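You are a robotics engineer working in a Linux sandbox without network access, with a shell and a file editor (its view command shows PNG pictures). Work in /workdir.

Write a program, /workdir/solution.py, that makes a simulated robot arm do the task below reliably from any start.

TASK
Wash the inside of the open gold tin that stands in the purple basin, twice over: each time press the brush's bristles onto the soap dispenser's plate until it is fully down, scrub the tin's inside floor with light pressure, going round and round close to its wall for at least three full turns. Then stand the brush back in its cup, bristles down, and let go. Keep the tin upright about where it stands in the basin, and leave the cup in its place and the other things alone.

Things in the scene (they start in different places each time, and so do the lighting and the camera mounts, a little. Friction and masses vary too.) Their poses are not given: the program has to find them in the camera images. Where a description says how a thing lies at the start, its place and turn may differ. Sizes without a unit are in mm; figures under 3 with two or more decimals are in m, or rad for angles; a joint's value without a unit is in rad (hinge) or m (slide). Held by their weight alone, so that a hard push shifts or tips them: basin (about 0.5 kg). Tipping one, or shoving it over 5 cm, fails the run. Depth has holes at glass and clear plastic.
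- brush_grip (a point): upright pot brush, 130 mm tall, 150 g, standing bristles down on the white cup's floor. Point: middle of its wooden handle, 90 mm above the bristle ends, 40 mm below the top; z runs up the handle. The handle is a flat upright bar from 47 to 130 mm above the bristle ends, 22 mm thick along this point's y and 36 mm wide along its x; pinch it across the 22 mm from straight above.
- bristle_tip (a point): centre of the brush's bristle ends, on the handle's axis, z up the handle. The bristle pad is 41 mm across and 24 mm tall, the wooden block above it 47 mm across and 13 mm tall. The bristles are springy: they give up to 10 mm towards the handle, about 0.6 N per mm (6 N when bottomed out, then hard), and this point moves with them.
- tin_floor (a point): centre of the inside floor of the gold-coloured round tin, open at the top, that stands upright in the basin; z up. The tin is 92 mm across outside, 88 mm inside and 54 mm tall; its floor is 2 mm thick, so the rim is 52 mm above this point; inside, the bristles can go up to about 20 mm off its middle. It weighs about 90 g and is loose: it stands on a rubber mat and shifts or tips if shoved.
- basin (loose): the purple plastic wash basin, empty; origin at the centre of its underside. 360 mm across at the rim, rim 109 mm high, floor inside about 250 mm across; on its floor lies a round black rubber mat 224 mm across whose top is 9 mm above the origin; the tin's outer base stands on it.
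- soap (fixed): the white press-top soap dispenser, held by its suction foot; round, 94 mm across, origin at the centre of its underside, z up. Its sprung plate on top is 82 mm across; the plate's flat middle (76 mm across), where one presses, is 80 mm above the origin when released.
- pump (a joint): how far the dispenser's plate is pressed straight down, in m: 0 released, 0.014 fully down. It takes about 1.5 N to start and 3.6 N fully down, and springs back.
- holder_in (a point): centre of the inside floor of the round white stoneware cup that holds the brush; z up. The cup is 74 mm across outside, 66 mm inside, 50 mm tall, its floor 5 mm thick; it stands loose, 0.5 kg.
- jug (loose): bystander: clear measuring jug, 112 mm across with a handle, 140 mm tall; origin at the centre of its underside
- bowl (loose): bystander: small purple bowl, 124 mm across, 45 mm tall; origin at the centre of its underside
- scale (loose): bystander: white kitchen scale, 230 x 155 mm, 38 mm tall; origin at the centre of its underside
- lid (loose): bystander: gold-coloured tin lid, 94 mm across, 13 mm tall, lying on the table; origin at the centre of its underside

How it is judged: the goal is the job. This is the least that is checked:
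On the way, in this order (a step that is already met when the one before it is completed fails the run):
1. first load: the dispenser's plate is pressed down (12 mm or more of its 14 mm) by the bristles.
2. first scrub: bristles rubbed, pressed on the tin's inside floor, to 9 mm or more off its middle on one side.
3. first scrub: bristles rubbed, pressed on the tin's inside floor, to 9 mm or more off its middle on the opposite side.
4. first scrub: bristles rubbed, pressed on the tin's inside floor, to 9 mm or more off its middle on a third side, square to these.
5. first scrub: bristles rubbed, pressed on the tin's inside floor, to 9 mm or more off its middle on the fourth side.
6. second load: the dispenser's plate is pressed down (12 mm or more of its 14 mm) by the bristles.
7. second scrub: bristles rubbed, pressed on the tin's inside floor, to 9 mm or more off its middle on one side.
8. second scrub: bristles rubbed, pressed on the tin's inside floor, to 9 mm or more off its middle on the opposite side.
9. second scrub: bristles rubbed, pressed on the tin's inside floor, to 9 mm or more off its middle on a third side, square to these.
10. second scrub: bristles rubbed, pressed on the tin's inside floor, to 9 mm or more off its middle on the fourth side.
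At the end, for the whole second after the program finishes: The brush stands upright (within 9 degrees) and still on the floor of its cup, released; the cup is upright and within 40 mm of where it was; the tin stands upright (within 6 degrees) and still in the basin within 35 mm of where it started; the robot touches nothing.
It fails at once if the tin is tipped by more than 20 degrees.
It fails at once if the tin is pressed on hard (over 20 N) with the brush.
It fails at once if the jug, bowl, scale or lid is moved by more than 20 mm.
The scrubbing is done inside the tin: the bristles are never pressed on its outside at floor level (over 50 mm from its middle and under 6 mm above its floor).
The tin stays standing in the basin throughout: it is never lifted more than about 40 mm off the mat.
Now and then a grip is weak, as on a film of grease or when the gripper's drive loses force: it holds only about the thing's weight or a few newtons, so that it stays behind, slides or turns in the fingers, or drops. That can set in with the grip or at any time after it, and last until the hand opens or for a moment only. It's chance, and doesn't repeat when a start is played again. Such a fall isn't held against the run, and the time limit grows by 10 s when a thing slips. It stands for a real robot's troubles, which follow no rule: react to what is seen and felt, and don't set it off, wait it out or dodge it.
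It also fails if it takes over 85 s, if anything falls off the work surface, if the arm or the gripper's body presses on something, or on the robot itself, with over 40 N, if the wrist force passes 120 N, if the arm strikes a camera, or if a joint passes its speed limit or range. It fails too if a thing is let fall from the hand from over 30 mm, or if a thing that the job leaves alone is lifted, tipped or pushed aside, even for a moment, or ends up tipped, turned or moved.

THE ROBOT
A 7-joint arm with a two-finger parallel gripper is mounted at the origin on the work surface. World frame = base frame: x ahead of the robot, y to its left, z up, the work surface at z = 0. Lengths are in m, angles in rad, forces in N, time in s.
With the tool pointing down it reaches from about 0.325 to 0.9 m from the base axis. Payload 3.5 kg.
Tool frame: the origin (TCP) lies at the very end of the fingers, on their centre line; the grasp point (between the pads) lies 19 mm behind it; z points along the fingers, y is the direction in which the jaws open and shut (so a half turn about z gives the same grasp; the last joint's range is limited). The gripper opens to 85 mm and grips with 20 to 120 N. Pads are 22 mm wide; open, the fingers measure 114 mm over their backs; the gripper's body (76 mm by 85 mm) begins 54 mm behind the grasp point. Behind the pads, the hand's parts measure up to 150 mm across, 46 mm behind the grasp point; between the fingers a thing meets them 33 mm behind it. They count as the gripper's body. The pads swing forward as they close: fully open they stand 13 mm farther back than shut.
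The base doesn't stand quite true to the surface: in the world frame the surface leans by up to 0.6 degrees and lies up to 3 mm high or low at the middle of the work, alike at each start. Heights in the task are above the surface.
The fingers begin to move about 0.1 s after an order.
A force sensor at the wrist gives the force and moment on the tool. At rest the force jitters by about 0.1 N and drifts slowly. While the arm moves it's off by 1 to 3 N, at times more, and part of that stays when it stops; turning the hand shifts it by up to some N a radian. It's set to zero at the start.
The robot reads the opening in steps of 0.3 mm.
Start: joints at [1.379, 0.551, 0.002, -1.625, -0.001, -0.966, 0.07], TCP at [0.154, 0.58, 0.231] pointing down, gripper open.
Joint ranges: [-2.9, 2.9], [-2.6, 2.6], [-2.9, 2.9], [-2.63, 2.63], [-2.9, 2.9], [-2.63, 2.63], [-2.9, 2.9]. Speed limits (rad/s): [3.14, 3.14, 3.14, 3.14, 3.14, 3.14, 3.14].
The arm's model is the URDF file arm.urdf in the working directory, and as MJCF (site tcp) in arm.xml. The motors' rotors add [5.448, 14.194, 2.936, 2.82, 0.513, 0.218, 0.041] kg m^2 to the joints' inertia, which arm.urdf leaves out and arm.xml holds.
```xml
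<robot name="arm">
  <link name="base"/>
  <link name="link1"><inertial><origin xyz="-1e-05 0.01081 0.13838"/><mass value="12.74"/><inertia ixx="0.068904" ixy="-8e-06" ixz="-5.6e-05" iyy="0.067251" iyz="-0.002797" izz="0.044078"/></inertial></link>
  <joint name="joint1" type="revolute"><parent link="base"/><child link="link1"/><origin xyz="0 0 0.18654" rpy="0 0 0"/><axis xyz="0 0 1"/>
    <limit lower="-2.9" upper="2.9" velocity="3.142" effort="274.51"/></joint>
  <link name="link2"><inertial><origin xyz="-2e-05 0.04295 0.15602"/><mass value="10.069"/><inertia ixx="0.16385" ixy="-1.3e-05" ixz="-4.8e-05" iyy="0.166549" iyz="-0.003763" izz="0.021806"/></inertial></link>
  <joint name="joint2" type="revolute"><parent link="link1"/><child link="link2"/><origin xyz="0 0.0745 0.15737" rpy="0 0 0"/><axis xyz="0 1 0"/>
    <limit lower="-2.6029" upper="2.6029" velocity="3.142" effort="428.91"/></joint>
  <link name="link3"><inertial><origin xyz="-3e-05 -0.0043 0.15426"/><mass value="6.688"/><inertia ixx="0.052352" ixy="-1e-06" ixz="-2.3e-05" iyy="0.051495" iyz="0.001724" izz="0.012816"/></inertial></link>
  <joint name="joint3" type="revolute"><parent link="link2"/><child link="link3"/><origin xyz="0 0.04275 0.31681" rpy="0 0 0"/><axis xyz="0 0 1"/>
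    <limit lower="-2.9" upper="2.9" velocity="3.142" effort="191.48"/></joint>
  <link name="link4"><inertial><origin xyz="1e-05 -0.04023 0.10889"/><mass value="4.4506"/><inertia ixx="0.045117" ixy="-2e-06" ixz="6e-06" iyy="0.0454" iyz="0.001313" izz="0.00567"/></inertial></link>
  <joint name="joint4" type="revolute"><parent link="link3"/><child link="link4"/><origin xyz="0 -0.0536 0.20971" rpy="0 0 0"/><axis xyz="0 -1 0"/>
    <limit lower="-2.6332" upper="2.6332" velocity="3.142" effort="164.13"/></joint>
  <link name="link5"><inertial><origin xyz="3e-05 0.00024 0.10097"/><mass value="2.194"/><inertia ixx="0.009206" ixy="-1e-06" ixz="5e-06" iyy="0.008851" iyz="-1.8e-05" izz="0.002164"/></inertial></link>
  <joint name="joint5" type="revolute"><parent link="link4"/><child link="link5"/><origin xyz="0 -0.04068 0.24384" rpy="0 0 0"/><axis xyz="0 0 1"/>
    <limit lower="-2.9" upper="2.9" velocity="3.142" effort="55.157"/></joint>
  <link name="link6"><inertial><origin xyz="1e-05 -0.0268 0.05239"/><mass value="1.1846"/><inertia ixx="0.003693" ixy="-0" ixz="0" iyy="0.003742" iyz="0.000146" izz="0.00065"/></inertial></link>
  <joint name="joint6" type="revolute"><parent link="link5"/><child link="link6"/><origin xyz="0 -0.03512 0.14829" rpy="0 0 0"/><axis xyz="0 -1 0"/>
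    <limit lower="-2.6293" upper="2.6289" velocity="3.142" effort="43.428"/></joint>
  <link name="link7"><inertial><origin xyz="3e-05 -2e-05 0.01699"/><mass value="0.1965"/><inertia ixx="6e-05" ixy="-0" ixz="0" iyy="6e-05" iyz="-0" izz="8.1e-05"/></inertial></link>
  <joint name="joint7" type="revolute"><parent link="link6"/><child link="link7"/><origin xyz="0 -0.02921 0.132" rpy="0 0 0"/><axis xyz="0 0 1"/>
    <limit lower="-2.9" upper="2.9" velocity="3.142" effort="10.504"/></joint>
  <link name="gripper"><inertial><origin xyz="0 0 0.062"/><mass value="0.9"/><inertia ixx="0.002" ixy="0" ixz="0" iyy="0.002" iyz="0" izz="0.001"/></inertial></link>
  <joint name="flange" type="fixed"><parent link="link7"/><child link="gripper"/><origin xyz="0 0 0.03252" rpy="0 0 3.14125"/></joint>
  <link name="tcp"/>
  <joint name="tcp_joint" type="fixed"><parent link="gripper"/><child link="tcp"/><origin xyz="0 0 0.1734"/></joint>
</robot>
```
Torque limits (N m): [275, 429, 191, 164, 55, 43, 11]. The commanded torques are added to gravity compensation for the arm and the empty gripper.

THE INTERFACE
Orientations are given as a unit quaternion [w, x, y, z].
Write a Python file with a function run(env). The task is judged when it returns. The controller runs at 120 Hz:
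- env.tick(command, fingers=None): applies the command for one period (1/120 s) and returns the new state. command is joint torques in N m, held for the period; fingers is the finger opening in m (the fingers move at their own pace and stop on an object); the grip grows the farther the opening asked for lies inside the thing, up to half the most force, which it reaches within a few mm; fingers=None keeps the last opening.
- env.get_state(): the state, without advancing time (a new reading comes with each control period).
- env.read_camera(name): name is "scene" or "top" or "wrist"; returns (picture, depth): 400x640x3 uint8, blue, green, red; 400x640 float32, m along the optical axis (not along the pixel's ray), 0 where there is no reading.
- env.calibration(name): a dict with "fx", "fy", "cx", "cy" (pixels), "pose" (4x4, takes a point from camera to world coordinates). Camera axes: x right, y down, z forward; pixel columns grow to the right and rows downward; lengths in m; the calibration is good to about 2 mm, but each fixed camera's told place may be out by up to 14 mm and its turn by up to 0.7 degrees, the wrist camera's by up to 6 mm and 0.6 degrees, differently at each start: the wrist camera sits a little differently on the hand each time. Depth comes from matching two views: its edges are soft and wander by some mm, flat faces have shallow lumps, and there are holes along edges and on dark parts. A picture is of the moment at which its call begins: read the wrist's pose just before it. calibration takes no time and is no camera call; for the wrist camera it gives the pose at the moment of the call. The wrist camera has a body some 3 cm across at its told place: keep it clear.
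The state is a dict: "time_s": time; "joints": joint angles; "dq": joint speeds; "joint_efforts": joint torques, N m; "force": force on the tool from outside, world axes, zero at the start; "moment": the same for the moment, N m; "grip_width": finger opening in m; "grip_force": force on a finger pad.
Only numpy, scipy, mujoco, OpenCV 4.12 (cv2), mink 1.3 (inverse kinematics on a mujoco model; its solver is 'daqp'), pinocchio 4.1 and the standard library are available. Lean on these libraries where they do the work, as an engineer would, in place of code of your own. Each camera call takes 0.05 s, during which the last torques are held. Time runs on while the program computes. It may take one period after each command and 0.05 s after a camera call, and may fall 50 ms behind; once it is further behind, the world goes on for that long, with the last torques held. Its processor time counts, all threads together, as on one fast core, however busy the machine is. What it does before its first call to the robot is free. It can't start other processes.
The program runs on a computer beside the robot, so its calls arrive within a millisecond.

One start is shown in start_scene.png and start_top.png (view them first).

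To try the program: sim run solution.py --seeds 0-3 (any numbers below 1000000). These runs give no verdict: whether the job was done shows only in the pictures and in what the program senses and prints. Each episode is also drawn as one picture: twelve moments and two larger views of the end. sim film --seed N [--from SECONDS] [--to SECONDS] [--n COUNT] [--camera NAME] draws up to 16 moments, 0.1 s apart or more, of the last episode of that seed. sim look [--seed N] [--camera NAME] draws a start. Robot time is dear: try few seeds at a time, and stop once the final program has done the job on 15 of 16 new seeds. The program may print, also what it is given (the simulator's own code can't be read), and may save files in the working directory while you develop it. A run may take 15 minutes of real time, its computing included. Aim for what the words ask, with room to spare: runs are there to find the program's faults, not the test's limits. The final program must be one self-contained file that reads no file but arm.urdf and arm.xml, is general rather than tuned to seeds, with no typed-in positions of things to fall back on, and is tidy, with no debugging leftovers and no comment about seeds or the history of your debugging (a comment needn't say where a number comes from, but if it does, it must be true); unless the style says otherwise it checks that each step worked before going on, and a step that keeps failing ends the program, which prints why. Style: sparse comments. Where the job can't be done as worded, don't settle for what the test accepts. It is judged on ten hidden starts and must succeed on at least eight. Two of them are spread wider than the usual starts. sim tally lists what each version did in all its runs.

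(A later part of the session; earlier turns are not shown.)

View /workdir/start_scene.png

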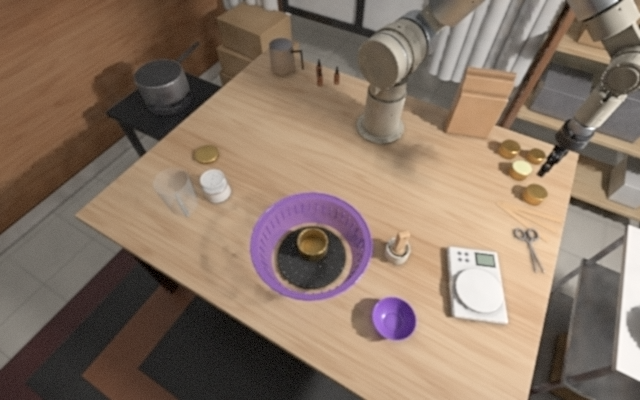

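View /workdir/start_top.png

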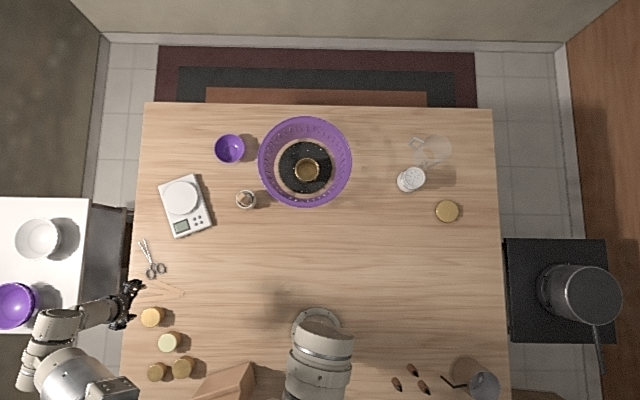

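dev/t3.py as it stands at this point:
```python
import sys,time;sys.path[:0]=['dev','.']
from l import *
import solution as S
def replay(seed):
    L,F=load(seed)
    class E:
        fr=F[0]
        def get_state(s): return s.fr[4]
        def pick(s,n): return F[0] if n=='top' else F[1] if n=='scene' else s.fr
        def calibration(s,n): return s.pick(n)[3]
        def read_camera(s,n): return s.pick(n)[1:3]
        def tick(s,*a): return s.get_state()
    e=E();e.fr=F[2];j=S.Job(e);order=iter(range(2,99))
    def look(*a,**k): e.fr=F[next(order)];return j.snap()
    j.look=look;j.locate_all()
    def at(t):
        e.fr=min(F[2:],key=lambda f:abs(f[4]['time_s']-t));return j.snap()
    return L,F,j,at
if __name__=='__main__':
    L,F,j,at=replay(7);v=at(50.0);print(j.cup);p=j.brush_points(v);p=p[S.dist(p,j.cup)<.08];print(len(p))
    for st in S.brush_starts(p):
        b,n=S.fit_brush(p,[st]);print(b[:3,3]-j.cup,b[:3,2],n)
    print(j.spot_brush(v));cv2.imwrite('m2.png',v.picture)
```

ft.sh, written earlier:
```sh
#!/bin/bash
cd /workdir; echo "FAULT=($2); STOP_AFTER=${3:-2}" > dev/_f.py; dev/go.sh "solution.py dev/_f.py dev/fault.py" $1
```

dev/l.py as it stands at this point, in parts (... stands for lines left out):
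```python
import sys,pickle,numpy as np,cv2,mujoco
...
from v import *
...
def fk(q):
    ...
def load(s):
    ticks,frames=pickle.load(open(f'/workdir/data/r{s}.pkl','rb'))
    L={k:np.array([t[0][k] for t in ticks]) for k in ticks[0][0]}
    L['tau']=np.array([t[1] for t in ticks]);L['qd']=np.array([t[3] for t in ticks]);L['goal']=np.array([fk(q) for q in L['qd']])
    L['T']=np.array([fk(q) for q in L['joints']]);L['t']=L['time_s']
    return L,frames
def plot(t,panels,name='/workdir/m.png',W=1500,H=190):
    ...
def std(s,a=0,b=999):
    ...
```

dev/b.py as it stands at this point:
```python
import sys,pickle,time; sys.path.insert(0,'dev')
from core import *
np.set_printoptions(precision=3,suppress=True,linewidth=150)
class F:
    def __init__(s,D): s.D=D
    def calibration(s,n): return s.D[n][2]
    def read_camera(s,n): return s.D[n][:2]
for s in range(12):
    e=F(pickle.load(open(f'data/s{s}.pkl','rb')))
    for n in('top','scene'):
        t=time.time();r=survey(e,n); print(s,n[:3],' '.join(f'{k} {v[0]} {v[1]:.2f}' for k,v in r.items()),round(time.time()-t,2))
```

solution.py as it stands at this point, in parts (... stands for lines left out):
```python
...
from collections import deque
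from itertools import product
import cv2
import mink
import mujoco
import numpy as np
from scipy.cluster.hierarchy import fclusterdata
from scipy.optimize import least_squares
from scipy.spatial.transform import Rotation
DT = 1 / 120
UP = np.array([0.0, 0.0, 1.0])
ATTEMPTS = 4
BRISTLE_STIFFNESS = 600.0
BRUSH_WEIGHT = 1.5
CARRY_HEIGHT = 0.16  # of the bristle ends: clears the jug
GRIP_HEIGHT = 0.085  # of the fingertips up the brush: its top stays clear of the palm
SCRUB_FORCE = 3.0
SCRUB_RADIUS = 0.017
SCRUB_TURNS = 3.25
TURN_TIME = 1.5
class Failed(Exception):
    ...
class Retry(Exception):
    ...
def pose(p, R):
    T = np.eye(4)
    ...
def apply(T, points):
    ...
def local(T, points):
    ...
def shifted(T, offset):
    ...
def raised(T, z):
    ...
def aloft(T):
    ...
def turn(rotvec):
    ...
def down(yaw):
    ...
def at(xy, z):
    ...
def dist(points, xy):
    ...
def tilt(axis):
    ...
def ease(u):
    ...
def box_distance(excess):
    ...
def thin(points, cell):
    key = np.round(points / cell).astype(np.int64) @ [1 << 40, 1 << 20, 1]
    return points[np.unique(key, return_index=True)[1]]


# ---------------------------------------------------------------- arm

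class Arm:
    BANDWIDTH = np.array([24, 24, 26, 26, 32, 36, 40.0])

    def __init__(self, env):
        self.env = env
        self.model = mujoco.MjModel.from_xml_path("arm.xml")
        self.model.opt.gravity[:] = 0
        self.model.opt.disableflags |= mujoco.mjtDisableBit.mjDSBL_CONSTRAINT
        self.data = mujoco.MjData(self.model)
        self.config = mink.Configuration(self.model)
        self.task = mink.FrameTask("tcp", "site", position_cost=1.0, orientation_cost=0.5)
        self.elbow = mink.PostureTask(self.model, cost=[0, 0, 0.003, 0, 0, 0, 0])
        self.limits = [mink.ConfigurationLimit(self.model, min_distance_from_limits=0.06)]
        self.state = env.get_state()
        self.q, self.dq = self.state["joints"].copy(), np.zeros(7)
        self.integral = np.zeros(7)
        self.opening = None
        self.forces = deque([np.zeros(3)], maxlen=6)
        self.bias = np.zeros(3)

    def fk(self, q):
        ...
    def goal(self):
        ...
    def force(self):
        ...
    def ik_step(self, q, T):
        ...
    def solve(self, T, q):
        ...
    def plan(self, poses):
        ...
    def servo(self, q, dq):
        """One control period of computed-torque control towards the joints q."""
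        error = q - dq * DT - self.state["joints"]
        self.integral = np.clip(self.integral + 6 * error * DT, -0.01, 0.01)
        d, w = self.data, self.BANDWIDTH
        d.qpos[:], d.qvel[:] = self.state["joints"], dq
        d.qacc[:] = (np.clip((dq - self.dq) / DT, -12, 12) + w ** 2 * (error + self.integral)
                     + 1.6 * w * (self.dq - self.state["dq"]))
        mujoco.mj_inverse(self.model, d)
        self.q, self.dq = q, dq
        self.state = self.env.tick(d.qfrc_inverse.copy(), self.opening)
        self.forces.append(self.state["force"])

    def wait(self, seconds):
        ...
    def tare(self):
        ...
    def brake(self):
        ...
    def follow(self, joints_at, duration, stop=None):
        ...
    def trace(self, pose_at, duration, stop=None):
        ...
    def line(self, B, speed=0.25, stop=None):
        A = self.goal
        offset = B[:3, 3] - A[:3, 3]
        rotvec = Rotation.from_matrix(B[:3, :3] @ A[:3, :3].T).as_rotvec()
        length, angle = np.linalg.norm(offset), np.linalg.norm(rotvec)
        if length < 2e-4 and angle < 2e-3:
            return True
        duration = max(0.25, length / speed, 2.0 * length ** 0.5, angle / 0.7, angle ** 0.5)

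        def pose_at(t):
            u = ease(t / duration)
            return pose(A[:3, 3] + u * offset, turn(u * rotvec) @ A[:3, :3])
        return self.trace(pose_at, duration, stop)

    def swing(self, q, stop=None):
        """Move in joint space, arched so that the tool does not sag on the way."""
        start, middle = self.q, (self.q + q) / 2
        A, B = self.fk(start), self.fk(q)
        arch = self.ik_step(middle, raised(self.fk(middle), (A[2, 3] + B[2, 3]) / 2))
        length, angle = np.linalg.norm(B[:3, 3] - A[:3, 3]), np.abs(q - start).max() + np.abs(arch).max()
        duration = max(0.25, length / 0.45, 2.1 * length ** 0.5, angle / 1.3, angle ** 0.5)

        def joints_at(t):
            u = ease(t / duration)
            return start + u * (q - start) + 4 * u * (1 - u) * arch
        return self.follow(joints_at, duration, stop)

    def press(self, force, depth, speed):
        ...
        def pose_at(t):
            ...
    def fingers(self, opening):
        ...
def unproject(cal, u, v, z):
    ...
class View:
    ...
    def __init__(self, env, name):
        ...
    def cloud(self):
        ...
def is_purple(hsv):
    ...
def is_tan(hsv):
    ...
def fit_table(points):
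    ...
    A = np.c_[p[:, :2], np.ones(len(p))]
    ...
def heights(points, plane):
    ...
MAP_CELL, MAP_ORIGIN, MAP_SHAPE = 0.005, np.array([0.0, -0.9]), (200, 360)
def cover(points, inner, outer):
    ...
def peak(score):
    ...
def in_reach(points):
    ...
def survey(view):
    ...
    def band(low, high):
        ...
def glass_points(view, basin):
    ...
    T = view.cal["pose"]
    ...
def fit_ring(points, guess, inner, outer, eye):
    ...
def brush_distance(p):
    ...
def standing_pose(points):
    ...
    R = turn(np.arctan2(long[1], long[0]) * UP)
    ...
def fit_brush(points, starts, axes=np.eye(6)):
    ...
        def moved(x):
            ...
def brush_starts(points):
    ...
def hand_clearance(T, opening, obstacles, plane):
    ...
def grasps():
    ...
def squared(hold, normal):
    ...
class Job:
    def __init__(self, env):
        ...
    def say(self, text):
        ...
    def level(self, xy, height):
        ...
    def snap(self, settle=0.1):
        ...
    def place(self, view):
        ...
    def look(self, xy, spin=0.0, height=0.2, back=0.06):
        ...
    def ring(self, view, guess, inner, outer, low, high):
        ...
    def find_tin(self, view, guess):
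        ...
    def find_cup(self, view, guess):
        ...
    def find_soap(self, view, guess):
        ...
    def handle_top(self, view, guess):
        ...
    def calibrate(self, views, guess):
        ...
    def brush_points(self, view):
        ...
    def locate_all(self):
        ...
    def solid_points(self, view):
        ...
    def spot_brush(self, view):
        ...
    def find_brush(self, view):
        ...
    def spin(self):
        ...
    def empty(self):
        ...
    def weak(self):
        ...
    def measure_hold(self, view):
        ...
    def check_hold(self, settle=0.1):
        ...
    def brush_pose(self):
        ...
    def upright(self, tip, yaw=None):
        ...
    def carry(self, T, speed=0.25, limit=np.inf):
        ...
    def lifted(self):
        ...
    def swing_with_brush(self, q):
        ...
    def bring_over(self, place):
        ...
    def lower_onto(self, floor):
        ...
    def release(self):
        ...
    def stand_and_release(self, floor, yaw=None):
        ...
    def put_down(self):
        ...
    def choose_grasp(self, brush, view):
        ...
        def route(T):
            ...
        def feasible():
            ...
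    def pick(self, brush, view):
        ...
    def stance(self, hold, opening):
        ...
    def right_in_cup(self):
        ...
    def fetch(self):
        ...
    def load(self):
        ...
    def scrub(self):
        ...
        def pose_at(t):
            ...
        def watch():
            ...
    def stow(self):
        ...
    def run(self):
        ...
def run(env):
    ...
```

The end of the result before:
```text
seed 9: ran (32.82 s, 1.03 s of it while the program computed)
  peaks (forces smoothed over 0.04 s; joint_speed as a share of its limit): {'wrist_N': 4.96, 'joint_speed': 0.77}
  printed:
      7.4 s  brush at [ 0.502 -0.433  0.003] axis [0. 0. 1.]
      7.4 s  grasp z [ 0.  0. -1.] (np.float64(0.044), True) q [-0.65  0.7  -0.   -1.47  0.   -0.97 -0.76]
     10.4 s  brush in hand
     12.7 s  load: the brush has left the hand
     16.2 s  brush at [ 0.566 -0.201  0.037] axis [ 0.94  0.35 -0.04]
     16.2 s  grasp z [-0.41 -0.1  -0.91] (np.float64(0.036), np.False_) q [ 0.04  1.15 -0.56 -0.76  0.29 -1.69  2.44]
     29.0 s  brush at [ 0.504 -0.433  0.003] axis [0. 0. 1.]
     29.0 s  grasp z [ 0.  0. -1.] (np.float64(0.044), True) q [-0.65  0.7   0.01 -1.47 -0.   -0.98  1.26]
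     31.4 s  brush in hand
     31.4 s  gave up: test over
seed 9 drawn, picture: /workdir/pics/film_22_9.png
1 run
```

```bash
cd /workdir; sim film --seed 9 --from 16 --to 29 --n 16; python3 dev/l.py 9 12 32
```

```text
picture: /workdir/pics/part_0_9.png
```

View /workdir/pics/part_0_9.png

View /workdir/m.png

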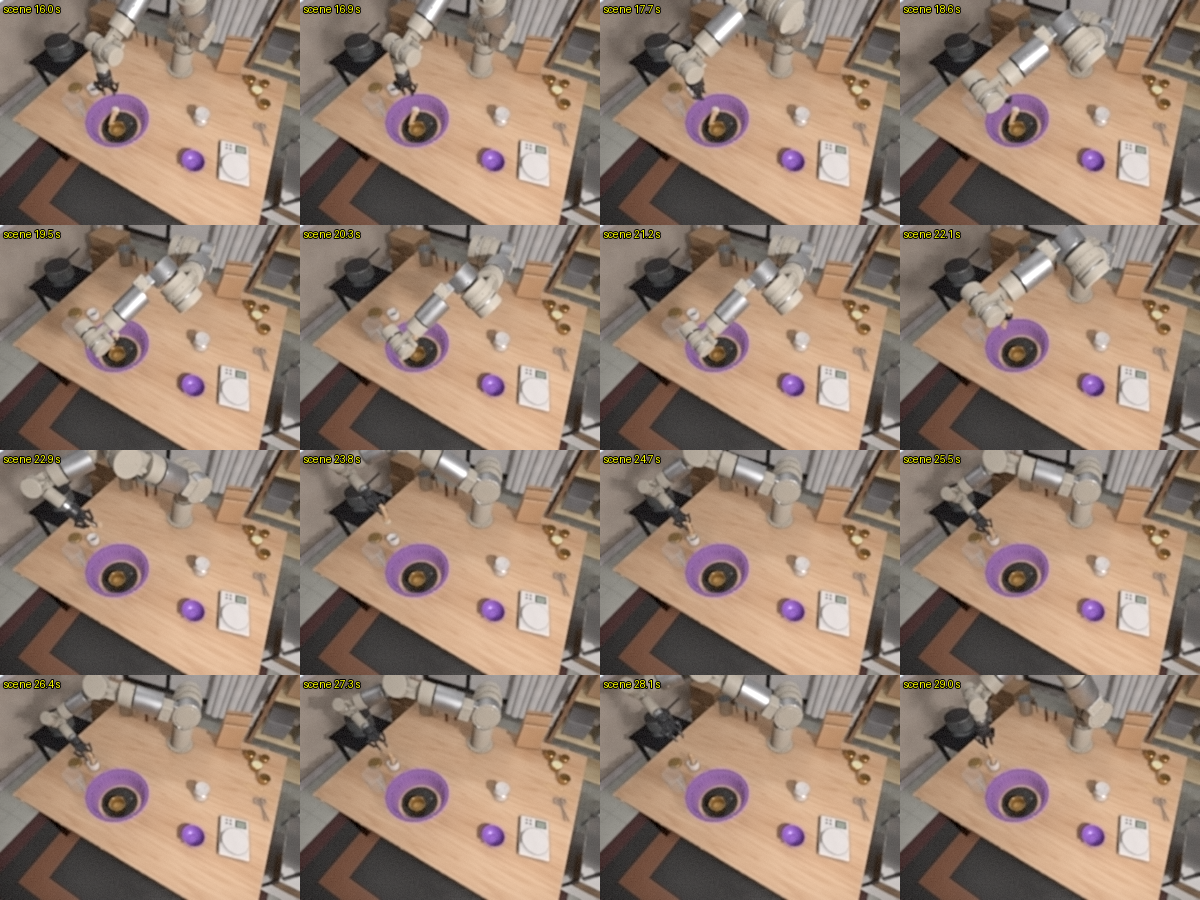

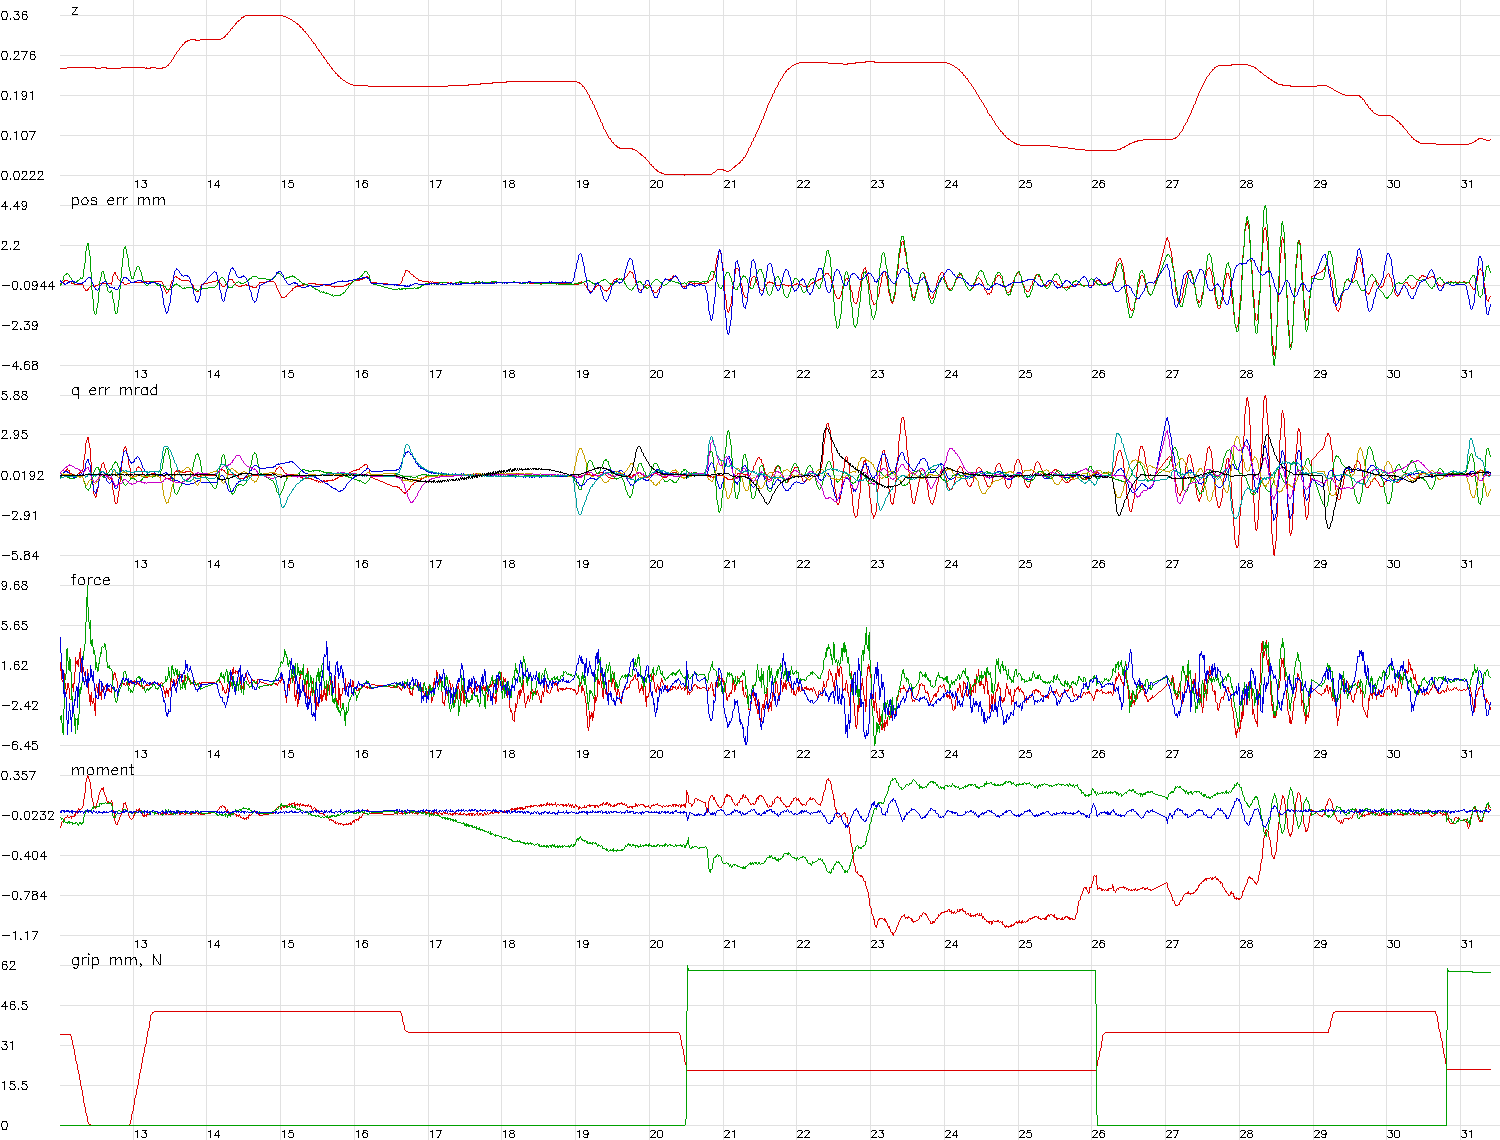

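```bash
cd /workdir; cat > dev/id.py <<'E'
from l import *
from scipy import signal
L,F=load(9);m.opt.gravity[:]=0
t=np.arange(L['t'][0],L['t'][-1],1/120);idx=np.clip(np.searchsorted(L['t'],t+1e-4),0,len(L['t'])-1)
q=np.array([np.interp(t,L['t'],L['joints'][:,i]) for i in range(7)]).T;dq=np.array([np.interp(t,L['t'],L['dq'][:,i]) for i in range(7)]).T
tau=L['tau'][idx]
v=np.gradient(q,axis=0)*120;a=np.gradient(v,axis=0)*120;need=[]
for i in range(len(t)):
    dd.qpos[:]=q[i];dd.qvel[:]=v[i];dd.qacc[:]=a[i];mujoco.mj_inverse(m,dd);need.append(dd.qfrc_inverse.copy())
need=np.array(need);k=t>20.5
for jn in (0,1,2,3,4):
    def tf(x,y):
        f,P=signal.csd(x[k],y[k],120,nperseg=120);_,X=signal.welch(x[k],120,nperseg=120);H=(P/X)[1:9];return np.abs(H).round(2),(-np.angle(H)/(2*np.pi*f[1:9])*1e3).round()
    print(jn,'tau->Ma',*tf(tau[:,jn],need[:,jn]),'| v->dq',*tf(v[:,jn],dq[:,jn]))
E
python3 dev/id.py
```

```text
0 tau->Ma [0.98 0.96 1.27 1.48 1.58 1.85 1.26 0.91] [0. 0. 7. 8. 7. 3. 4. 3.] | v->dq [0.98 0.97 0.55 0.33 0.27 0.24 0.23 0.06] [  0.   1.  -7. -25. -19.  -6. -22. -23.]
1 tau->Ma [1.02 1.04 1.13 1.39 1.51 1.51 0.72 0.08] [-1.  5.  6. 11. 11.  6.  5.  2.] | v->dq [0.97 0.94 0.81 0.54 0.43 0.41 0.61 0.67] [ -1.  -0.  -2. -17. -20. -24. -26. -26.]
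2 tau->Ma [0.65 0.44 0.64 1.29 1.43 1.53 0.7  0.4 ] [-22.   6.  17.   5.   5.   6.  16.  28.] | v->dq [1.01 1.01 0.89 0.2  0.25 0.26 0.37 0.37] [ -0.  -0. -11. -19. -10.  -9.   0.   2.]
3 tau->Ma [0.92 0.96 1.03 1.16 1.22 1.24 1.02 0.81] [-11.  -2.   3.  11.   7.   7.   9.  13.] | v->dq [1.   0.99 0.96 0.7  0.64 0.58 0.77 0.72] [-0.  0.  2. -3. -3. -4. -1. -2.]
4 tau->Ma [0.31 0.29 0.43 1.12 1.11 0.84 0.55 0.38] [-44.   1.  26.   4.   5.  11.  14.  23.] | v->dq [1.01 1.   0.85 0.39 0.39 0.57 0.71 0.58] [-0. -1. -8. -7. -9. -7. -0. -4.]
```

```bash
cd /workdir; cat >> dev/id.py <<'E'
for sd in (9,8,7):
  L,F=load(sd);q=L['joints'];v=L['dq'];a=np.gradient(signal.savgol_filter(v,9,2,axis=0),L['t'],axis=0);R=[]
  for i in range(len(q)):
    dd.qpos[:]=q[i];dd.qvel[:]=v[i];dd.qacc[:]=a[i];mujoco.mj_inverse(m,dd);R.append(L['tau'][i]-dd.qfrc_inverse)
  R=np.array(R);o=[]
  for jn in range(7):
    k=abs(v[:,jn])>.02;A=np.c_[np.sign(v[k,jn]),v[k,jn],np.ones(k.sum())];o.append(np.linalg.lstsq(A,R[k,jn],rcond=None)[0] if k.sum()>50 else [0,0,0])
  print(np.array(o).T)
for q in ([0,.3,0,-2.2,0,-.6,0],[0,1.1,0,-.8,0,-1.3,0]):
    dd.qpos[:]=q;mujoco.mj_forward(m,dd);M=np.zeros((7,7));[mujoco.mj_mulM(m,dd,M[i],np.eye(7)[i]) for i in range(7)];print(np.diag(M)-m.dof_armature)
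# two-mass model
from numpy.polynomial import Polynomial as P
s=P([0,1])
def damp(Jm,Jl,K,w,z,al,ki=5,T=.007):
    J=Jm+Jl;g=Jl*s*s/K+1  # theta=g*q
    pos=(g*s+al)  # /(s+al)
    ch=(Jm*s*s*g+Jl*s*s)*(1+T*s)*(s+al)*s+J*(w*w*pos*(s+ki)+z*w*s*g*(s+al)*s)
    r=ch.roots();return round(min(-r.real/abs(r)),2)
for w,z,al in [(24,1.6,1e4),(14,1.6,1e4),(16,1.4,1e4),(24,1.6,6),(20,1.6,6),(20,1.3,6),(18,1.5,6),(16,1.5,6),(16,1.5,15),(18,1.3,6),(14,1.6,6)]:
    print(w,z,al,[damp(5.45,Jl,6500,w,z,al,ki=4) for Jl in (3,6,10)],[damp(14.2,Jl,10000,w,z,al,ki=4) for Jl in (4,10)])
E
python3 dev/id.py | tail -22 | sed 's/np.float64//g'
```

```text
[[ 3.3574  4.6017  2.8103  1.7384  0.771   0.5032  0.1191]
 [ 2.3574  3.7237  1.8368  1.3601  0.7095  0.3223  0.1067]
 [ 0.0547 -0.3698 -0.0704  0.0616  0.0151 -0.0445  0.0005]]
[[ 3.1644  3.8948  1.5276  1.8179  0.3732  0.5094  0.1185]
 [ 2.4163  9.5379 -5.9017  1.2112  1.663   0.2837  0.1075]
 [ 0.0165 -0.1901 -1.5276  0.1007  0.3732 -0.0031  0.0001]]
[[ 3.4057  3.9307  2.4206  1.7383  0.8501  0.4217  0.1175]
 [ 2.1036  6.5404 10.8552  1.7572 -1.7693  0.4352  0.1083]
 [ 0.0497 -0.1754 -0.0964  0.0928 -0.0158 -0.0033  0.0003]]
[1.3662 3.7745 0.6714 0.9693 0.0314 0.0596 0.0011]
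[6.3085 6.6716 0.6898 0.8401 0.0667 0.0596 0.0011]
24 1.6 10000.0 [(0.11), (-0.02), (-0.1)] [(0.04), (-0.08)]
14 1.6 10000.0 [(0.14), (0.41), (0.26)] [(0.07), (0.21)]
16 1.4 10000.0 [(0.14), (0.44), (0.15)] [(0.07), (0.2)]
24 1.6 6 [(0.34), (0.25), (0.11)] [(0.15), (0.21)]
20 1.6 6 [(0.22), (0.44), (0.21)] [(0.11), (0.4)]
20 1.3 6 [(0.16), (0.33), (0.15)] [(0.09), (0.33)]
18 1.5 6 [(0.17), (0.54), (0.26)] [(0.09), (0.43)]
16 1.5 6 [(0.14), (0.43), (0.37)] [(0.07), (0.33)]
16 1.5 15 [(0.15), (0.46), (0.22)] [(0.08), (0.39)]
18 1.3 6 [(0.14), (0.38), (0.2)] [(0.07), (0.33)]
14 1.6 6 [(0.12), (0.38), (0.62)] [(0.07), (0.28)]
```

```bash
cd /workdir; python3 - <<'E'
exec(open('dev/ed.py').read())
rep("    BANDWIDTH = np.array([24, 24, 26, 26, 32, 36, 40.0])\n","""    BANDWIDTH = np.array([17, 18, 20, 22, 28, 32, 40.0])
    DRY_FRICTION = np.array([2.9, 3.5, 2.1, 1.5, 0.65, 0.43, 0.1])
    VISCOUS_FRICTION = np.array([2.2, 3.3, 1.7, 1.3, 0.6, 0.3, 0.1])
""")
rep("        self.integral = np.zeros(7)\n","        self.motors, self.previous = self.q.copy(), self.state\n        self.integral = np.zeros(7)\n")
between('        error = q - dq * DT - self.state["joints"]',"        self.forces.append",'''        state, d, w = self.state, self.data, self.BANDWIDTH
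        # The joints are springy: quick feedback uses the motors' integrated speeds, slow feedback the links' angles.
        elapsed = state["time_s"] - self.previous["time_s"]
        self.motors += (state["dq"] + self.previous["dq"]) / 2 * min(elapsed, 0.1)
        self.motors += (state["joints"] - self.motors) * (1 - np.exp(-6 * elapsed))
        error = q - dq * DT - self.motors
        self.integral = np.clip(self.integral + 4 * error * DT, -0.01, 0.01)
        d.qpos[:], d.qvel[:] = state["joints"], dq
        d.qacc[:] = (np.clip((dq - self.dq) / DT, -12, 12) + w ** 2 * (error + self.integral)
                     + 1.5 * w * (self.dq - state["dq"]))
        mujoco.mj_inverse(self.model, d)
        friction = self.DRY_FRICTION * np.tanh(dq / 0.008) + self.VISCOUS_FRICTION * dq
        self.q, self.dq, self.previous = q, dq, state
        self.state = self.env.tick(d.qfrc_inverse + friction, self.opening)
''')
rep("        if length < 2e-4 and angle < 2e-3:","        if length < 3e-4 and angle < 3e-3:")
rep("duration = max(0.25, length / speed, 2.0 * length ** 0.5,","duration = max(0.3, length / speed, 2.2 * length ** 0.5,")
rep("duration = max(0.25, length / 0.45, 2.1 * length ** 0.5, angle / 1.3, angle ** 0.5)","duration = max(0.4, length / 0.45, 2.3 * length ** 0.5, angle / 1.3, 1.3 * angle ** 0.5)")
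save()
E
dev/ft.sh 10 "22.5,40,0.0213,1" 3; python3 dev/l.py 10 8 45
```

View /workdir/m.png

```text
seed 10: stopped at 52.67 s: the program stopped with an error, or used up its computing time (52.67 s, 0.23 s of it while the program computed)
  peaks (forces smoothed over 0.04 s; joint_speed as a share of its limit): {'wrist_N': 3.81, 'joint_speed': 0.77}
  printed:
    Traceback (most recent call last):
      File "/workdir/dev/_run.py", line 1023, in run
        _pk.dump((r.ticks,r.frames),open('/workdir/data/new_%d.pkl'%_tm.time_ns(),'wb'))
        ~~~~~~~~^^^^^^^^^^^^^^^^^^^^^^^^^^^^^^^^^^^^^^^^^^^^^^^^^^^^^^^^^^^^^^^^^^^^^^^^
    OSError: [Errno 27] File too large
      7.9 s  brush at [ 0.391 -0.416 -0.003] axis [0. 0. 1.]
      7.9 s  grasp z [ 0.  0. -1.] (np.float64(0.044), True) q [-0.74  0.56 -0.   -1.75  0.   -0.84 -0.92]
     11.2 s  brush in hand
     16.7 s  plate pressed 14.1 mm with 5.2 N
     19.2 s  tin [ 0.12477377 -1.24600174 -0.0082481 ]
     21.9 s  squeeze 5.0 wanted 5.6
     28.9 s  scrubbed 3.25 turns, pressing with 3.3 N
     34.0 s  plate pressed 14.1 mm with 5.6 N
     36.6 s  tin [-0.1141048  -0.07526337 -0.00125169]
     39.0 s  squeeze 5.6 wanted 5.3
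     45.7 s  scrubbed 3.25 turns, pressing with 3.7 N
     48.6 s  cup [-0.25873685 -0.02493494 -0.0017832 ]
     52.6 s  brush stands in its cup [-0.04581147 -0.60541803 -2.91776158] 2.580956827951785e-08
     52.6 s  done
seed 10 drawn, picture: /workdir/pics/film_23_10.png
1 run
Traceback (most recent call last):
  File "/workdir/dev/l.py", line 29, in <module>
    if __name__=='__main__': std(*map(int,sys.argv[1:]))
                             ~~~^^^^^^^^^^^^^^^^^^^^^^^^
  File "/workdir/dev/l.py", line 27, in std
    L,_=load(s);k=(L['t']>a)&(L['t']<b);L={n:v[k] for n,v in L.items()}
        ~~~~^^^
  File "/workdir/dev/l.py", line 10, in load
    ticks,frames=pickle.load(open(f'/workdir/data/r{s}.pkl','rb'))
                 ~~~~~~~~~~~^^^^^^^^^^^^^^^^^^^^^^^^^^^^^^^^^^^^^^
_pickle.UnpicklingError: pickle data was truncated
```

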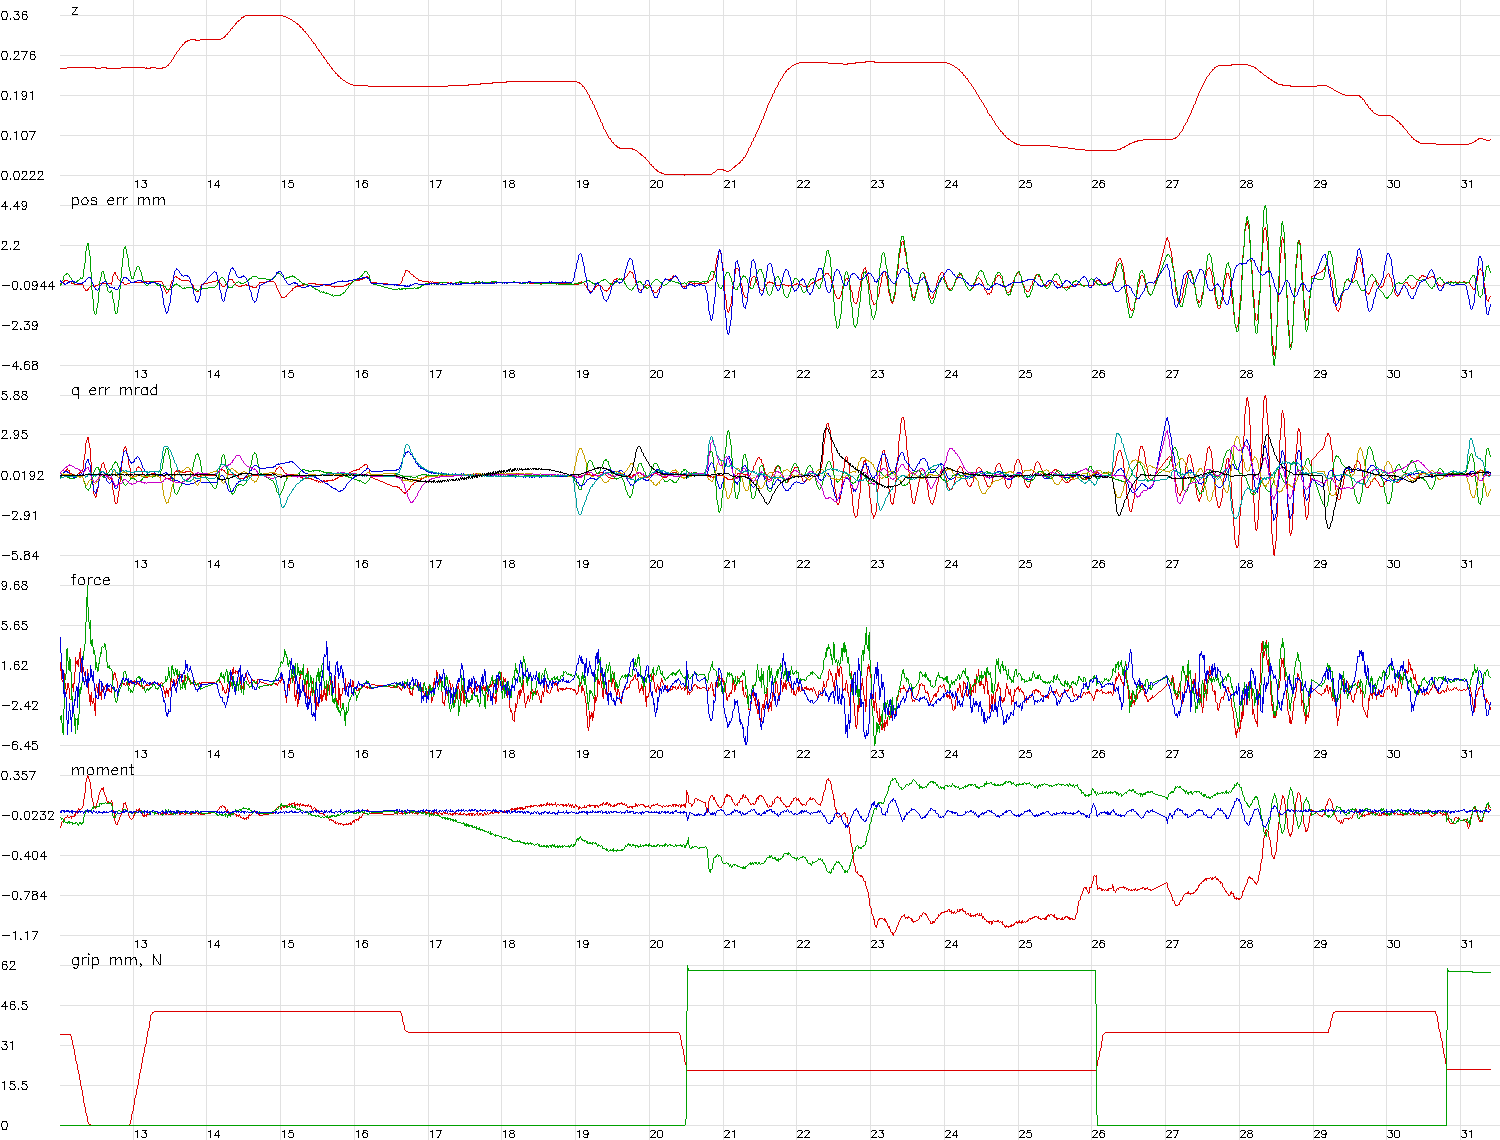

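```bash
cd /workdir; python3 - <<'E'
s=open('dev/rec.py').read()
s=s.replace("    _pk.dump((r.ticks,r.frames)","    r.frames=[(n,cv2.imencode('.jpg',a,[1,98])[1],np.clip(d*2e4,0,65535).astype(np.uint16),c,st) for n,a,d,c,st in r.frames]\n    _pk.dump((r.ticks,r.frames)")
open('dev/rec.py','w').write(s)
s=open('dev/l.py').read()
s=s.replace("    return L,frames","    frames=[f if f[2].dtype!=np.uint16 else (f[0],cv2.imdecode(f[1],1),(f[2]/2e4).astype(np.float32),f[3],f[4]) for f in frames]\n    return L,frames")
open('dev/l.py','w').write(s)
E
dev/ft.sh 10 "24.0,24.6,0.0245,1" 2; python3 dev/l.py 10 8 45
```

View /workdir/m.png

```text
seed 10: ran (31.03 s, 0.47 s of it while the program computed)
  peaks (forces smoothed over 0.04 s; joint_speed as a share of its limit): {'wrist_N': 3.29, 'joint_speed': 0.77}
  printed:
      8.1 s  brush at [ 0.391 -0.416 -0.003] axis [0. 0. 1.]
      8.1 s  grasp z [ 0.  0. -1.] (np.float64(0.044), True) q [-0.74  0.56 -0.   -1.75  0.   -0.84 -0.95]
     11.2 s  brush in hand
     16.7 s  plate pressed 14.1 mm with 5.4 N
     19.2 s  tin [ 0.0177758  -1.29850113 -0.00930097]
     21.9 s  squeeze 5.1 wanted 5.5
     24.4 s  scrub: the brush has moved 19 mm in the fingers
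     26.6 s  brush at [0.702 0.025 0.008] axis [0. 0. 1.]
     26.6 s  grasp z [ 0.  0. -1.] (np.float64(0.044), True) q [ 0.1   0.76 -0.   -1.34  0.   -1.04 -1.1 ]
     29.6 s  brush in hand
     29.6 s  gave up: test over
seed 10 drawn, picture: /workdir/pics/film_24_10.png
1 run
```

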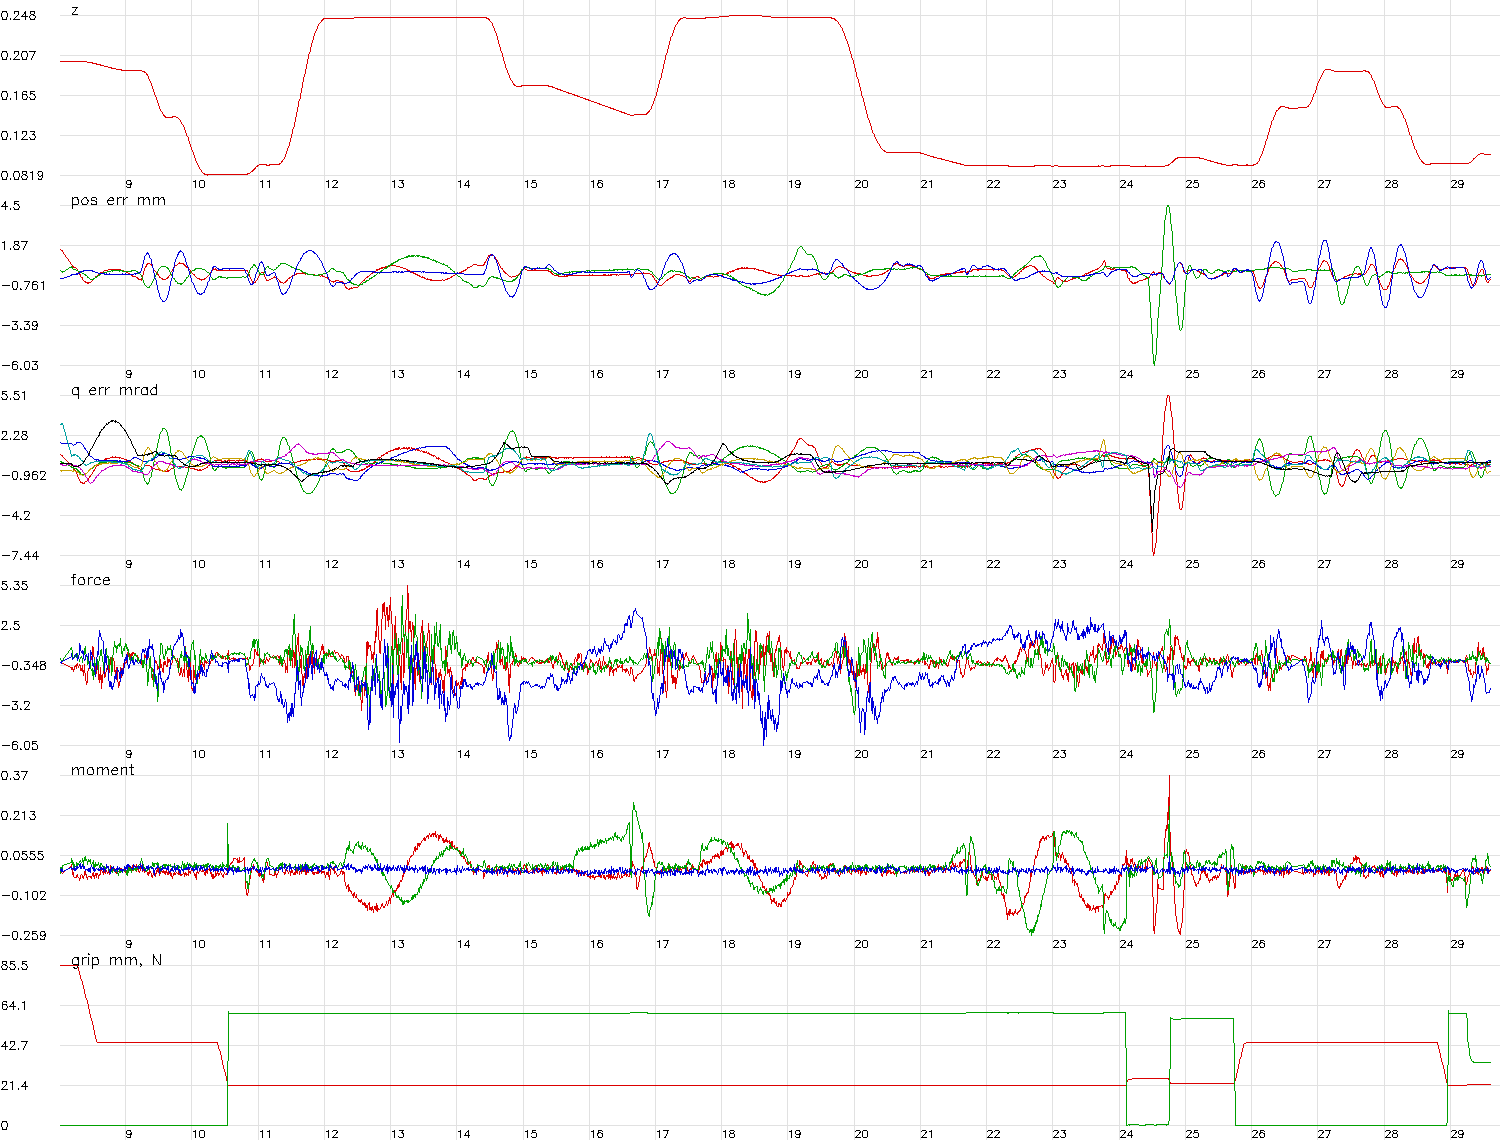

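```bash
cd /workdir; python3 - <<'E'
import sys;sys.path.insert(0,'dev')
from l import *
L,F=load(10)
for i in np.nonzero(L['t']>28.9)[0][::3]: print(round(L['t'][i],2),L['grip_width'][i],round(L['grip_force'][i],1),L['force'][i],L['T'][i,2,3].round(4))
cv2.imwrite('m.png',np.hstack([F[-2][1],F[-1][1]]))
E
```

View /workdir/m.png

```text
28.91 0.029328 0.0 [-0.0856 -0.2416  0.0376] 0.0936
28.93 0.025584 0.0 [-0.1181 -0.074  -0.25  ] 0.0937
28.96 0.02184 2.6 [-0.984  -0.078  -0.3997] 0.0937
28.98 0.021216 59.7 [-0.2368 -0.0584 -0.0096] 0.0937
29.01 0.021216 59.7 [-0.0589 -0.0316 -0.1072] 0.0937
29.03 0.021216 59.7 [-0.1199 -0.1098 -0.1194] 0.0937
29.06 0.021216 59.7 [-0.1562 -0.0462 -0.1935] 0.0937
29.08 0.021216 59.7 [-0.0762  0.0107 -0.0869] 0.0937
29.11 0.021216 59.7 [-0.0851 -0.0509 -0.0169] 0.0937
29.13 0.021216 59.7 [ 0.0195 -0.0674 -0.0508] 0.0937
29.21 0.021216 59.8 [-0.149  -0.0939 -0.037 ] 0.0936
29.23 0.021216 59.7 [ 0.0118 -0.0776 -0.2723] 0.0937
29.26 0.021528 55.2 [ 0.1525  0.0502 -0.9912] 0.0939
29.28 0.021528 39.8 [-0.8309  0.0465 -1.6858] 0.0944
29.31 0.021528 35.6 [-1.0352  0.0094 -2.241 ] 0.0954
29.33 0.021528 34.1 [-1.1823  0.2664 -2.7823] 0.0968
29.36 0.021528 33.5 [-0.7935  0.1393 -1.7287] 0.0986
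29.38 0.021528 33.3 [-0.4096 -0.0167 -1.3577] 0.1004
29.41 0.021528 33.2 [ 0.1838  0.0974 -0.6376] 0.1021
29.43 0.021528 33.2 [ 0.7944  0.5926 -0.6293] 0.1033
29.46 0.021528 33.2 [ 0.6609  0.0529 -0.9707] 0.104
29.48 0.021528 33.2 [ 0.4233  0.0877 -0.7883] 0.1041
29.51 0.021528 33.2 [ 0.4768  0.4059 -1.1542] 0.1038
29.53 0.021528 33.2 [-0.0566 -0.1961 -2.2131] 0.1033
29.56 0.021528 33.2 [-0.5951  0.1376 -2.3085] 0.103
29.58 0.021528 33.2 [-0.4116 -0.1913 -2.3172] 0.1029
```

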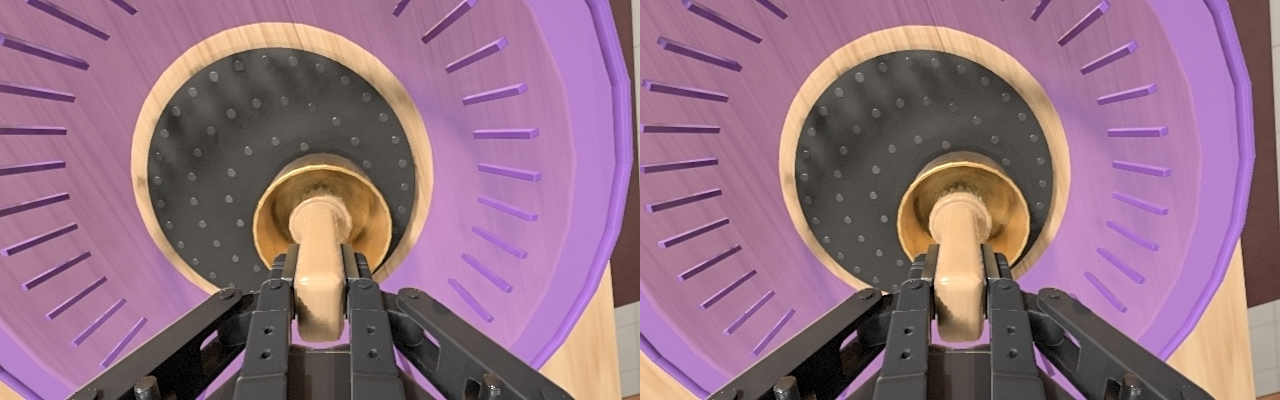

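```bash
cd /workdir; cat > dev/t7.py <<'E'
from t3 import *
for s in range(12):
    D=pickle.load(open(f'data/s{s}.pkl','rb'))
    class E:
        def calibration(s,n): return D[n][2]
        def read_camera(s,n): return D[n][:2]
    for n in ('top','scene'):
        v=S.View(E(),n);r=S.survey(v);p,hsv,sm=v.cloud();p=S.apply(v.cal['pose'],p);h=S.heights(p,S.fit_table(p[S.in_reach(p)]))
        pc=lambda k:np.percentile(hsv[k&sm],[10,50,90],axis=0).T.astype(int).tolist()
        print(s,n,'brush',pc((S.dist(p,r['cup'][0])<.025)&(h>.09)),'soap S',pc((S.dist(p,r['soap'][0])<.03)&(h>.07))[1],'basin',pc((abs(S.dist(p,r['basin'][0])-.174)<.004)&(h>.095))[:2])
L,F,j,at=replay(10)
v=at(8);b=j.spot_brush(v);j.hold=np.linalg.inv(fk(L['joints'][np.searchsorted(L['t'],10.6)]))@b
for f in F:
    t=f[4]['time_s']
    if 10.6<t<25:
        v=at(t);p=j.brush_points(v);j.measure_hold(v);print(round(t,1),j.hold[:3,3]*1e3,j.hold[:3,2],(abs(S.brush_distance(S.local(v.tool@j.hold,p)))<.002).sum(),len(p))
E
python3 dev/t7.py
```

```text
0 top brush [[13, 13, 14], [73, 79, 89], [139, 187, 213]] soap S [14, 14, 15] basin [[146, 151, 155], [63, 70, 76]]
0 scene brush [[13, 14, 15], [79, 85, 99], [124, 152, 204]] soap S [5, 7, 9] basin [[140, 150, 155], [60, 63, 72]]
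1 top brush [[13, 14, 14], [72, 79, 86], [139, 164, 188]] soap S [17, 17, 19] basin [[151, 155, 158], [57, 65, 70]]
1 scene brush [[15, 15, 15], [85, 90, 93], [175, 196, 207]] soap S [11, 13, 15] basin [[144, 147, 149], [63, 74, 85]]
2 top brush [[12, 13, 14], [64, 75, 90], [125, 172, 198]] soap S [14, 14, 15] basin [[147, 151, 156], [63, 71, 76]]
2 scene brush [[13, 14, 15], [81, 95, 121], [133, 187, 223]] soap S [11, 12, 16] basin [[145, 152, 157], [65, 71, 79]]
3 top brush [[14, 14, 14], [75, 79, 81], [157, 170, 176]] soap S [16, 17, 19] basin [[146, 153, 159], [56, 68, 74]]
3 scene brush [[15, 15, 16], [89, 97, 101], [179, 192, 200]] soap S [15, 16, 17] basin [[146, 151, 155], [61, 66, 78]]
4 top brush [[13, 13, 14], [66, 77, 92], [133, 165, 202]] soap S [15, 15, 17] basin [[146, 151, 156], [60, 70, 74]]
4 scene brush [[13, 14, 15], [86, 92, 98], [159, 192, 213]] soap S [12, 13, 16] basin [[147, 152, 158], [63, 66, 71]]
5 top brush [[13, 14, 15], [64, 69, 76], [124, 156, 180]] soap S [10, 10, 12] basin [[144, 147, 150], [61, 71, 78]]
5 scene brush [[15, 15, 15], [86, 91, 100], [178, 189, 205]] soap S [8, 8, 12] basin [[145, 148, 152], [61, 68, 78]]
6 top brush [[13, 14, 14], [71, 78, 81], [151, 166, 173]] soap S [16, 17, 18] basin [[148, 153, 159], [62, 66, 69]]
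6 scene brush [[14, 14, 15], [91, 95, 120], [124, 169, 181]] soap S [15, 15, 17] basin [[144, 147, 160], [64, 75, 83]]
7 top brush [[13, 13, 14], [74, 78, 79], [171, 180, 185]] soap S [10, 10, 13] basin [[144, 149, 155], [60, 69, 80]]
7 scene brush [[14, 15, 15], [93, 102, 108], [160, 174, 184]] soap S [10, 11, 13] basin [[147, 151, 155], [63, 68, 77]]
8 top brush [[14, 14, 14], [76, 81, 83], [144, 160, 168]] soap S [19, 20, 22] basin [[146, 150, 157], [58, 69, 77]]
8 scene brush [[15, 15, 15], [89, 100, 105], [165, 179, 194]] soap S [16, 17, 19] basin [[145, 152, 156], [59, 62, 74]]
9 top brush [[13, 13, 14], [77, 82, 87], [165, 177, 185]] soap S [20, 20, 22] basin [[149, 152, 155], [66, 71, 74]]
9 scene brush [[14, 14, 14], [89, 97, 101], [185, 206, 211]] soap S [11, 12, 16] basin [[144, 146, 150], [68, 77, 86]]
10 top brush [[13, 14, 14], [70, 78, 84], [151, 160, 168]] soap S [15, 15, 18] basin [[148, 155, 162], [61, 68, 73]]
10 scene brush [[15, 15, 15], [89, 96, 104], [173, 195, 201]] soap S [8, 8, 10] basin [[145, 148, 155], [59, 68, 76]]
11 top brush [[12, 13, 14], [67, 81, 93], [142, 165, 214]] soap S [19, 20, 22] basin [[149, 153, 161], [65, 70, 74]]
11 scene brush [[13, 14, 14], [90, 96, 110], [160, 197, 222]] soap S [15, 16, 19] basin [[147, 152, 158], [65, 71, 79]]
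10.7 [ 0.1126 -0.3131 85.3306] [-0.      0.0007 -1.    ] 1996 1999
11.2 [-0.1051 -0.4761 85.2827] [ 0.0025  0.0007 -1.    ] 2020 2021
12.2 [ 0.1974 -0.3712 85.3246] [-0.0006  0.0007 -1.    ] 1955 6810
14.3 [ 0.166  -0.1938 85.1333] [-0.0002  0.0007 -1.    ] 1948 9026
15.1 [ 0.0326 -0.3359 85.1918] [ 0.001   0.0007 -1.    ] 1989 4694
16.7 [-0.0518 -0.3229 85.1291] [ 0.0018  0.0007 -1.    ] 1969 2909
17.6 [-0.0898 -0.2504 85.2361] [ 0.0017  0.0007 -1.    ] 2000 9083
19.2 [ 0.2775 -0.3651 85.2351] [-0.0013  0.0007 -1.    ] 2035 2627
20.7 [ 0.1637 -0.2342 85.3921] [-0.0009  0.0007 -1.    ] 2033 2034
22.9 [ 0.3551 -0.2304 85.4086] [-0.0032  0.0007 -1.    ] 1959 1962
23.7 [-0.0048 -0.2303 85.3766] [ 0.001   0.0007 -1.    ] 1940 1942
24.4 [18.5947 -1.3922 82.3549] [-0.0048  0.0007 -1.    ] 1903 1905
24.6 [18.0683 -1.6243 82.4812] [ 0.0017  0.0007 -1.    ] 1849 1859
```

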